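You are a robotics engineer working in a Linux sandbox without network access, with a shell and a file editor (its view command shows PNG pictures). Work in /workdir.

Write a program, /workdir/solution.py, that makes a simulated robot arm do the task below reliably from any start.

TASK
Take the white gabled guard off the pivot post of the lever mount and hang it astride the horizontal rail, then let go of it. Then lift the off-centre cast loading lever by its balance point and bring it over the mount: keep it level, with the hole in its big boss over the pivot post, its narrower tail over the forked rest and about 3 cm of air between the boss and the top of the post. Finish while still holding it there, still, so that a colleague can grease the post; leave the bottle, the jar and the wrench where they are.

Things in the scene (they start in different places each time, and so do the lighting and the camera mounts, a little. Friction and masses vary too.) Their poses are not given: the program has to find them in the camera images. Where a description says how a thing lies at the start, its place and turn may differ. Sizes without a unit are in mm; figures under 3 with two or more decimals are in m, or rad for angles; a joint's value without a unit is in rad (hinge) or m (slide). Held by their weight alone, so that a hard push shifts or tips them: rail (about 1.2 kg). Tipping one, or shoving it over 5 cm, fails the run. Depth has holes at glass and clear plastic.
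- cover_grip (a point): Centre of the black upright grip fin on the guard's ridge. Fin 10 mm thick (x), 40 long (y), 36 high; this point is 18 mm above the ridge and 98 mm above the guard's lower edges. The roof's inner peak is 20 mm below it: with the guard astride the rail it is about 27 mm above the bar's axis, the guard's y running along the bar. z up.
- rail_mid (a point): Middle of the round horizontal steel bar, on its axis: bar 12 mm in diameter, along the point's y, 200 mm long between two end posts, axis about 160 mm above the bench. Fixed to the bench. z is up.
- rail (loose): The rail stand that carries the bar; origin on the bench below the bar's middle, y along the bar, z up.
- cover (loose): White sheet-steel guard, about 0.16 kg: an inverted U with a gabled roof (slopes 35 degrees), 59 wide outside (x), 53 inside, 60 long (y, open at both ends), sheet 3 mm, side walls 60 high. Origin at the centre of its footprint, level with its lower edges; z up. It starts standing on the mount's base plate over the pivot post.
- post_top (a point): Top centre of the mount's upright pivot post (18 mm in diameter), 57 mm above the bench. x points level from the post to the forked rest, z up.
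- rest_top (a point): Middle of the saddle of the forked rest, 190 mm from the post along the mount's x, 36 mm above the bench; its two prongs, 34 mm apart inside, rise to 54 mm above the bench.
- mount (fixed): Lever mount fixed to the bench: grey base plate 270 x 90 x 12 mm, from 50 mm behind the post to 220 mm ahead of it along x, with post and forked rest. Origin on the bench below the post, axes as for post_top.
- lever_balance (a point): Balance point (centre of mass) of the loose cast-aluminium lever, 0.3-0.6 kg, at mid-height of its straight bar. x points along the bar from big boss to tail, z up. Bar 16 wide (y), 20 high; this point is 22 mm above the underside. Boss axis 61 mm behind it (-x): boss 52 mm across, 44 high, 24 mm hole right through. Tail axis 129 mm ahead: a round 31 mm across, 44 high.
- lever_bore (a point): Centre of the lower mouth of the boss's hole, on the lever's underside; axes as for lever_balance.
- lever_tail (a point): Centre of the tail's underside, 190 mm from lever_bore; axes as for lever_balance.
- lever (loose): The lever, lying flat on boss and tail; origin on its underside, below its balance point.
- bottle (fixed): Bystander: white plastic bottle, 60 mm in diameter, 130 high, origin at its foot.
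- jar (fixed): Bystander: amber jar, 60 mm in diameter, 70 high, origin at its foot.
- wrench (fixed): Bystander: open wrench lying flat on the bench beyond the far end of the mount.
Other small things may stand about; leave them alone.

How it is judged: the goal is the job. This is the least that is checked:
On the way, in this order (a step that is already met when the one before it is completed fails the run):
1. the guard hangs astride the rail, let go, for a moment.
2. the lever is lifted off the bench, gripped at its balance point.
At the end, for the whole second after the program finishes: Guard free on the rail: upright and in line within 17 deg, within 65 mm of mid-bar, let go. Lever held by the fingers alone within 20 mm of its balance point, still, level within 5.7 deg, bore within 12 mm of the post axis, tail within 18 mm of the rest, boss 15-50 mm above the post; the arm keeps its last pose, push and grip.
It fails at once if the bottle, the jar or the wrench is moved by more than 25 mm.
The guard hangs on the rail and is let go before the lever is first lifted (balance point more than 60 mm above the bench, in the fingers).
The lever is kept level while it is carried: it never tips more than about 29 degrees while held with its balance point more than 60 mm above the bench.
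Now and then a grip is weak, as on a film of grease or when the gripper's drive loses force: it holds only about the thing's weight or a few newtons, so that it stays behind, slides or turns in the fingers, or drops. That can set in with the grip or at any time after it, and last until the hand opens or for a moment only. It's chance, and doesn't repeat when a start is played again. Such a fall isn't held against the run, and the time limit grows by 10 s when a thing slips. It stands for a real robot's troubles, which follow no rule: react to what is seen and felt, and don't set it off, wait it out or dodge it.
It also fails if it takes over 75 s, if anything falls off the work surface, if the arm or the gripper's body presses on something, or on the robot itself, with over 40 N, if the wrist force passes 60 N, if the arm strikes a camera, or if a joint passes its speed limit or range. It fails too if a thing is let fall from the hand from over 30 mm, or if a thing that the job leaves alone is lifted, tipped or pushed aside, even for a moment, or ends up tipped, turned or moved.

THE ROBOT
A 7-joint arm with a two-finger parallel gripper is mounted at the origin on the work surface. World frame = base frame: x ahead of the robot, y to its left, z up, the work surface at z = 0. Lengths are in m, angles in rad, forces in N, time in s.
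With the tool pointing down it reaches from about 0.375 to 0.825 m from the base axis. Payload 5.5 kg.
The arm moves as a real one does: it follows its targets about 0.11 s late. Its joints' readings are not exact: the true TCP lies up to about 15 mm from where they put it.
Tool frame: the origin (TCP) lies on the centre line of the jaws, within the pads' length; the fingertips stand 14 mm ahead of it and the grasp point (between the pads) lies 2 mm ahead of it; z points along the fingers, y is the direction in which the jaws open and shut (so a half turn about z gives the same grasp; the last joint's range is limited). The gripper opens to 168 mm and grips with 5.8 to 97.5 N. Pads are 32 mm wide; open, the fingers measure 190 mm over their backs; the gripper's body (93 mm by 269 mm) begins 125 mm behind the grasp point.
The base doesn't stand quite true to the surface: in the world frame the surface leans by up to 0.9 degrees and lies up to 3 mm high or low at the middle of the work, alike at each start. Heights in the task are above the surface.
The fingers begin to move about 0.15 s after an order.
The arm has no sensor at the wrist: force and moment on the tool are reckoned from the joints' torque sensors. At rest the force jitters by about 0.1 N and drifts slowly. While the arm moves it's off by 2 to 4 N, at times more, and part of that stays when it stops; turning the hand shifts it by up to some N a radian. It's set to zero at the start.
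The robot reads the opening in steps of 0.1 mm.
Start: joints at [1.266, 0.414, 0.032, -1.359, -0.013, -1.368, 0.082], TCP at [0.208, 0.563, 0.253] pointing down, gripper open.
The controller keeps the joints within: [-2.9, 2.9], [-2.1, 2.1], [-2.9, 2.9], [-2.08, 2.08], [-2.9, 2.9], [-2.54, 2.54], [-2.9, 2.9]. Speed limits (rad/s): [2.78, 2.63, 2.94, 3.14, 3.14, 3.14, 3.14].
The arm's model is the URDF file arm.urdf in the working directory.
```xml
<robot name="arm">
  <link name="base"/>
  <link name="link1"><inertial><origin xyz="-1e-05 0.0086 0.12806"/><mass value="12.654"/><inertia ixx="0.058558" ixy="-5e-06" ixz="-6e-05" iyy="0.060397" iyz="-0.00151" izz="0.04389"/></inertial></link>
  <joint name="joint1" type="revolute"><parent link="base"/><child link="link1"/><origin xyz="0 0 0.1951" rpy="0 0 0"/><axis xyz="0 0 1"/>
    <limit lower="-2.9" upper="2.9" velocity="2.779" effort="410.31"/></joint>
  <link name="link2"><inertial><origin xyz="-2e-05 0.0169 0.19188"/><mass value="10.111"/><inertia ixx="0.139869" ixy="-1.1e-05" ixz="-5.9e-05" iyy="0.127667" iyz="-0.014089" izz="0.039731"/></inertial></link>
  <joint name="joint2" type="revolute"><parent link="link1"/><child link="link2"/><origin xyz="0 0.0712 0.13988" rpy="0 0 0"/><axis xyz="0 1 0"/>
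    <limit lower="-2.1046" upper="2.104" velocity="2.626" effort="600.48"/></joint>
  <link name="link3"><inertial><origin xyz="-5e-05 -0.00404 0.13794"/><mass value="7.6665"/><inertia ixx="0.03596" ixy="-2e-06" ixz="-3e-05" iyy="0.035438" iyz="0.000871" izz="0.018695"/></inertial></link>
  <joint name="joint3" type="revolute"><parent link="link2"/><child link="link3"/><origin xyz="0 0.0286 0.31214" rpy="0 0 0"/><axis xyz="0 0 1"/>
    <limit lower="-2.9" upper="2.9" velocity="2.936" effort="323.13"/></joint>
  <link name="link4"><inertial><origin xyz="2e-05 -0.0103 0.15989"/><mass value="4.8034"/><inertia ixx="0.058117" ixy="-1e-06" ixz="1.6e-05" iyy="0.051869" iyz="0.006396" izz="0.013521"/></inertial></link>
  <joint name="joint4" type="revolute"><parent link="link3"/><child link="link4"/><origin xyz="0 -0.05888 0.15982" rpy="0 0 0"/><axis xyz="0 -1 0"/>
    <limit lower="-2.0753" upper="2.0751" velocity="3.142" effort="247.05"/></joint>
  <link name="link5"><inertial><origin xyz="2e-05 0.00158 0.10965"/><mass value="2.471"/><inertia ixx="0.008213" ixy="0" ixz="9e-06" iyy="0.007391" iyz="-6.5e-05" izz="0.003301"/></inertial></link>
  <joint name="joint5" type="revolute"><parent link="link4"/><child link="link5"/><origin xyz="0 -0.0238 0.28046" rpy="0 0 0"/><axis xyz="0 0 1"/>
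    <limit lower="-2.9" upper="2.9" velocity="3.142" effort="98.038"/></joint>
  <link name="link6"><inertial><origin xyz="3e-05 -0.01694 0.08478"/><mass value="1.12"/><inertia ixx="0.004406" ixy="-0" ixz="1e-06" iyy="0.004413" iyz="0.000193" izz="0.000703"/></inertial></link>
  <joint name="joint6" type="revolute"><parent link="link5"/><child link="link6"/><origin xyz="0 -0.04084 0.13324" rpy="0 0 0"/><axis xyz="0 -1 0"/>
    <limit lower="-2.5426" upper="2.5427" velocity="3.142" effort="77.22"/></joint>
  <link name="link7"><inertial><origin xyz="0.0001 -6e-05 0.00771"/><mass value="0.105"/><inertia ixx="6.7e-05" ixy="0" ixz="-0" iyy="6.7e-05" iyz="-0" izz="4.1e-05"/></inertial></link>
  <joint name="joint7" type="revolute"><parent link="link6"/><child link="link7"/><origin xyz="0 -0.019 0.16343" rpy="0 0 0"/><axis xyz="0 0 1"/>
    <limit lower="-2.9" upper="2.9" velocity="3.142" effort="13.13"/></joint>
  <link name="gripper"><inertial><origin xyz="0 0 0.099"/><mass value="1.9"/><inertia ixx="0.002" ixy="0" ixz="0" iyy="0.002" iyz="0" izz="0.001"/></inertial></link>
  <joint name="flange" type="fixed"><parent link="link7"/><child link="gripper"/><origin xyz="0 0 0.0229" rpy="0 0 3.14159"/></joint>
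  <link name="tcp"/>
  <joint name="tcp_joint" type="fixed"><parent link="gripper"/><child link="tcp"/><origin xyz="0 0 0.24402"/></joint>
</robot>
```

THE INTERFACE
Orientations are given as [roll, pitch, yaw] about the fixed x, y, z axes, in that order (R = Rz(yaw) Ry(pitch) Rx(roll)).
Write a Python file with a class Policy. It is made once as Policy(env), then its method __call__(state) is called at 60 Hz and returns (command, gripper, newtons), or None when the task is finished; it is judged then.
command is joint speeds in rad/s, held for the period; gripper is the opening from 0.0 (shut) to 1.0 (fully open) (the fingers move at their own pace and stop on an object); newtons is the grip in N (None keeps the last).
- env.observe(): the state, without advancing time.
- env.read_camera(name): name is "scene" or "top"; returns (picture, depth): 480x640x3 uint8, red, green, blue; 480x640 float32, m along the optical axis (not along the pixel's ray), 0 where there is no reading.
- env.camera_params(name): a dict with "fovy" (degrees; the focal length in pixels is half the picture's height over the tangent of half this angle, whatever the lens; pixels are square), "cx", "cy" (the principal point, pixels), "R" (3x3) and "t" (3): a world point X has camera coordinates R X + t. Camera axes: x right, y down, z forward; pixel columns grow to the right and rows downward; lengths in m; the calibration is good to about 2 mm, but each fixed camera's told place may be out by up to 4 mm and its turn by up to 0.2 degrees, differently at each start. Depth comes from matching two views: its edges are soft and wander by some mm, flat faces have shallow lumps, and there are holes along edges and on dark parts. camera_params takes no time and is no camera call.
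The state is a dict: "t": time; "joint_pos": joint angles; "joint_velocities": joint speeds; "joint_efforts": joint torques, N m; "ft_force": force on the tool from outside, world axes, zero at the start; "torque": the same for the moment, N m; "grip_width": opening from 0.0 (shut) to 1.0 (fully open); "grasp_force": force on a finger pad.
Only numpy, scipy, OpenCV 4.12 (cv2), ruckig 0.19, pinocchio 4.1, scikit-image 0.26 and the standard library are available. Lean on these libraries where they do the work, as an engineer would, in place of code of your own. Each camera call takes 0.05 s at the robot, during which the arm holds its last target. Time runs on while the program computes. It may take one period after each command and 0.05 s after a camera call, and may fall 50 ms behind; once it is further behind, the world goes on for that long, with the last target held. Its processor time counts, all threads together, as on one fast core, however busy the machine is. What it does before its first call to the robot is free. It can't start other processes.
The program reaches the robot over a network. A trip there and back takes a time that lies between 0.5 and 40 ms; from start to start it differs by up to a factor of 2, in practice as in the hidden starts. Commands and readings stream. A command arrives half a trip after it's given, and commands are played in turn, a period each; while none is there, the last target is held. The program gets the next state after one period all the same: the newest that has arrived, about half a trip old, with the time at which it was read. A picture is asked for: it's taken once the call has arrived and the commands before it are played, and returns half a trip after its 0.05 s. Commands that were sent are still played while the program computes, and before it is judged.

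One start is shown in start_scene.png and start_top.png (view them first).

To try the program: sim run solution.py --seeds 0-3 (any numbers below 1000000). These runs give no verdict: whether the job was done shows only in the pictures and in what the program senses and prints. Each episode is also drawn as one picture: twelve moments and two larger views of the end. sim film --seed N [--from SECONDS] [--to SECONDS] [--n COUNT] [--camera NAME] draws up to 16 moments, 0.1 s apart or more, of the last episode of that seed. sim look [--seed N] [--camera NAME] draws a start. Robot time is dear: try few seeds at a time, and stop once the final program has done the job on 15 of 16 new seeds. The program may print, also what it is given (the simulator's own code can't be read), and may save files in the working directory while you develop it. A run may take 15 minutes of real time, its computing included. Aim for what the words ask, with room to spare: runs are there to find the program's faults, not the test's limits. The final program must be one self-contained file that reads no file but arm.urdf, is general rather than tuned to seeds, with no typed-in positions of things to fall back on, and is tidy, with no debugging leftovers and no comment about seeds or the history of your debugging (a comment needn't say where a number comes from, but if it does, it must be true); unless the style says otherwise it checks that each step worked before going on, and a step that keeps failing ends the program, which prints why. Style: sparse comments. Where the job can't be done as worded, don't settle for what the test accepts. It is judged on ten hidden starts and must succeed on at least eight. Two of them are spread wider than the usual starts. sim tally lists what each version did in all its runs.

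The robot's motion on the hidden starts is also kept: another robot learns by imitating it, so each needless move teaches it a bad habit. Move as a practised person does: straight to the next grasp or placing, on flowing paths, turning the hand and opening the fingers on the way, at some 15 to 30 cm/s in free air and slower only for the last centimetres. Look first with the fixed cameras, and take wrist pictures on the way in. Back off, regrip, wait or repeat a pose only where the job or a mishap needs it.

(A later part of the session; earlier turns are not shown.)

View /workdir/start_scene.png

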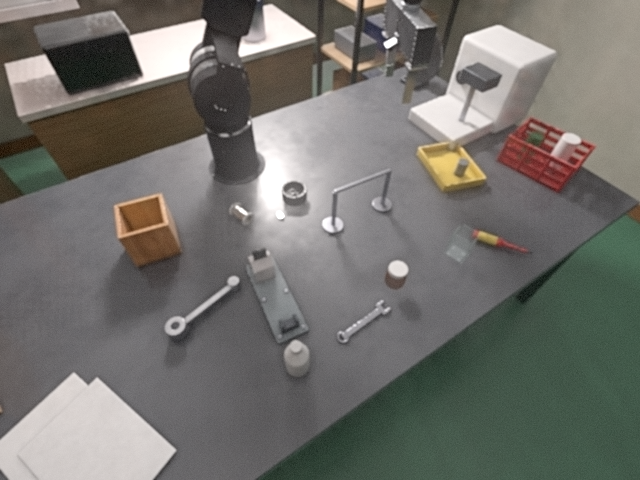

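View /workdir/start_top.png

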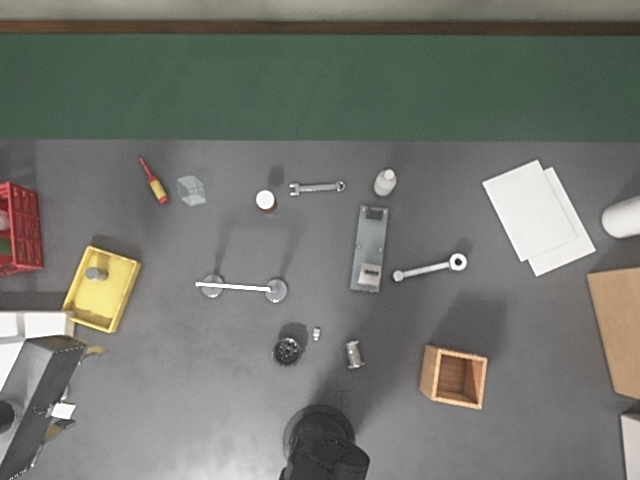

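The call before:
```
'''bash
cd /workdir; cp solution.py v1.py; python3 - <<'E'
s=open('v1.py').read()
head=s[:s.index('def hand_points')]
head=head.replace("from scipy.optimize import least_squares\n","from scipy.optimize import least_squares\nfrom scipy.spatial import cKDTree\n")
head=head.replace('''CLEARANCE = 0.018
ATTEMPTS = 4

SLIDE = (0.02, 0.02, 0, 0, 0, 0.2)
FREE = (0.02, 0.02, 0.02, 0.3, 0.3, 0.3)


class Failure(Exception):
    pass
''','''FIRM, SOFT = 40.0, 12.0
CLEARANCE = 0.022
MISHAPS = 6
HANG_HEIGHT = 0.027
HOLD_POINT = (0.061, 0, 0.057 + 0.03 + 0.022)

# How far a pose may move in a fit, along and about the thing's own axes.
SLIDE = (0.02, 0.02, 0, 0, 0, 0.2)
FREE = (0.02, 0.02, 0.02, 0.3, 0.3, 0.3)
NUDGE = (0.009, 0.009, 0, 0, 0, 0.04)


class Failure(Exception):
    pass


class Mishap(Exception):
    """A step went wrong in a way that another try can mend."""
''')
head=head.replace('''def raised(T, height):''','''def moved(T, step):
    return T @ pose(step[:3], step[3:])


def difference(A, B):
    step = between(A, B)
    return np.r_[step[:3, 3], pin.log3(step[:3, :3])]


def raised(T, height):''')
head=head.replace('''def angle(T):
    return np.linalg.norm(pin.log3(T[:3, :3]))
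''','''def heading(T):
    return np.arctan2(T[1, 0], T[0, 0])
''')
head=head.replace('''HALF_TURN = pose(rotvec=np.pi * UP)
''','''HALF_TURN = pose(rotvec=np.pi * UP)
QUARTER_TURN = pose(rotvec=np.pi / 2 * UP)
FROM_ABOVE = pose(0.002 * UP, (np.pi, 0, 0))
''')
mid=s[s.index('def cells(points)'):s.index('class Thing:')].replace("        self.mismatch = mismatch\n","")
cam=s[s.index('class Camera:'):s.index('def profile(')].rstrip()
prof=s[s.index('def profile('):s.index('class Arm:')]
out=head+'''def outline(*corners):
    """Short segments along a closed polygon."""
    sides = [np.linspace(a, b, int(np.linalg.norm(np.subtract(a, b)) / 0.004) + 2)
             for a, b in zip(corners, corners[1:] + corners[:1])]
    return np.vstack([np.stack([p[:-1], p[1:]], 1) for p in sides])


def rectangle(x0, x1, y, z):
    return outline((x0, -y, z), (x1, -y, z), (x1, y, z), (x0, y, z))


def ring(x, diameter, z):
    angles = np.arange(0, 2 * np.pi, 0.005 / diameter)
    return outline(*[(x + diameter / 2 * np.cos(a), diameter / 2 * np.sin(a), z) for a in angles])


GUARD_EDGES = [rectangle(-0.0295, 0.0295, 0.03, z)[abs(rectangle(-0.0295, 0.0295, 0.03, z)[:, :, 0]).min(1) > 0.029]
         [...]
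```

View /workdir/pics/d.png

View /workdir/pics/e.png

```text
05b877 0.18 fin [0.38 0.06] rel [ -0.24  -2.75 110.  ] sup [0.18 0.39 0.69 0.12] absent [-0.79  0.11] [(89, np.float64(0.029), np.float64(0.59)), (0, np.float64(0.022), np.float64(0.41))] 0.12
075059 0.17 fin [0.39 0.1 ] rel [  0.96   2.56 110.  ] sup [0.53 0.49 0.66 0.1 ] absent [-0.78 -0.27] [(113, np.float64(0.012), np.float64(0.52)), (88, np.float64(0.037), np.float64(0.3))] 0.13
17eceb 0.17 fin [0.32 0.12] rel [  2.81   3.18 110.  ] sup [ 0.38  0.47  0.7  -0.41] absent [-0.39 -0.36] [(90, np.float64(0.027), np.float64(0.5)), (4, np.float64(0.074), np.float64(-0.1))] 0.13
212468 0.17 fin [0.46 0.08] rel [ -1.71  -4.39 110.  ] sup [0.39 0.36 0.69 0.19] absent [ 0.12 -0.4 ] [(0, np.float64(1.11), np.float64(-1.0)), (0, np.float64(1.022), np.float64(-1.0))] 0.12
27d0dd 0.18 fin [0.38 0.06] rel [ -5.97  -4.45 110.  ] sup [0.35 0.26 0.7  0.08] absent [-0.78 -0.39] [(87, np.float64(0.024), np.float64(0.61)), (0, np.float64(0.022), np.float64(0.44))] 0.14
443835 0.17 fin [0.47 0.02] rel [ -0.15   3.81 110.  ] sup [0.12 0.37 0.68 0.35] absent [-0.55 -0.32] [(111, np.float64(0.013), np.float64(0.48)), (7, np.float64(0.045), np.float64(0.05))] 0.14
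83598c 0.16 fin [0.5  0.09] rel [ -1.97  -4.55 110.  ] sup [0.07 0.33 0.7  0.2 ] absent [-0.68 -0.3 ] [(90, np.float64(0.041), np.float64(0.49)), (98, np.float64(0.021), np.float64(0.56))] 0.2
945200 0.17 fin [0.46 0.1 ] rel [  2.42   2.7  110.  ] sup [0.45 0.15 0.71 0.16] absent [-0.81 -0.19] [(91, np.float64(0.028), np.float64(0.29)), (0, np.float64(0.022), np.float64(0.33))] 0.17
a486c2 0.17 fin [0.48 0.08] rel [  0.63   3.93 110.  ] sup [0.47 0.12 0.7  0.21] absent [-0.77 -0.45] [(90, np.float64(0.041), np.float64(0.31)), (0, np.float64(0.022), np.float64(0.27))] 0.15
dad287 0.16 fin [0.46 0.09] rel [ -8.78  -0.23 110.  ] sup [0.25 0.49 0.69 0.08] absent [0.16 0.4 ] [(2, np.float64(0.111), np.float64(0.33)), (0, np.float64(0.022), np.float64(0.49))] 0.18
db67cf 0.17 fin [0.25 0.08] rel [ -1.79  -0.62 110.  ] sup [0.25 0.26 0.71 0.35] absent [-0.77 -0.45] [(6, np.float64(0.189), np.float64(0.47)), (0, np.float64(0.022), np.float64(0.3))] 0.13
e6e229 0.17 fin [0.57 0.09] rel [  3.5   -0.25 110.  ] sup [0.36 0.63 0.66 0.06] absent [-0.77  0.45] [(91, np.float64(0.028), np.float64(0.5)), (0, np.float64(0.022), np.float64(0.57))] 0.15
0aa331 0.16 fin [0.53 0.08] rel [ -4.27   0.71 110.  ] sup [0.38 0.29 0.73 0.23] 
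1338c4 0.18 fin [0.66 0.07] rel [  0.68   3.73 110.  ] sup [0.27 0.38 0.7  0.07] 
45ec62 0.18 fin [0.6 0.1] rel [  2.61   1.67 110.  ] sup [0.28 0.27 0.72 0.27] 
480708 0.17 fin [0.53 0.12] rel [  3.71   2.8  110.  ] sup [0.21 0.28 0.67 0.25] 
4e0cbc 0.17 fin [0.22 0.09] rel [  0.63   5.07 110.  ] sup [0.12 0.43 0.66 0.44] 
5bc69b 0.16 fin [0.33 0.08] rel [  0.61   2.22 110.  ] sup [0.52 0.32 0.66 0.13] 
640c0b 0.16 fin [0.51 0.13] rel [ -3.09  -0.07 110.  ] sup [0.35 0.34 0.65 0.3 ] 
7602e2 0.18 fin [0.66 0.14] rel [  2.8    1.62 110.  ] sup [0.16 0.17 0.66 0.31] 
7e8373 0.16 fin [0.54 0.08] rel [  0.05  -4.04 110.  ] sup [0.12 0.28 0.71 0.11] 
860be6 0.17 fin [0.46 0.06] rel [ -5.61   0.71 110.  ] sup [0.29 0.28 0.65 0.26] 
d90341 0.17 fin [0.44 0.11] rel [  1.62  -1.34 110.  ] sup [0.45 0.26 0.69 0.09] 
fe5d12 0.17 fin [0.54 0.11] rel [ -2.28   2.29 110.  ] sup [0.15 0.49 0.71 0.17]
```

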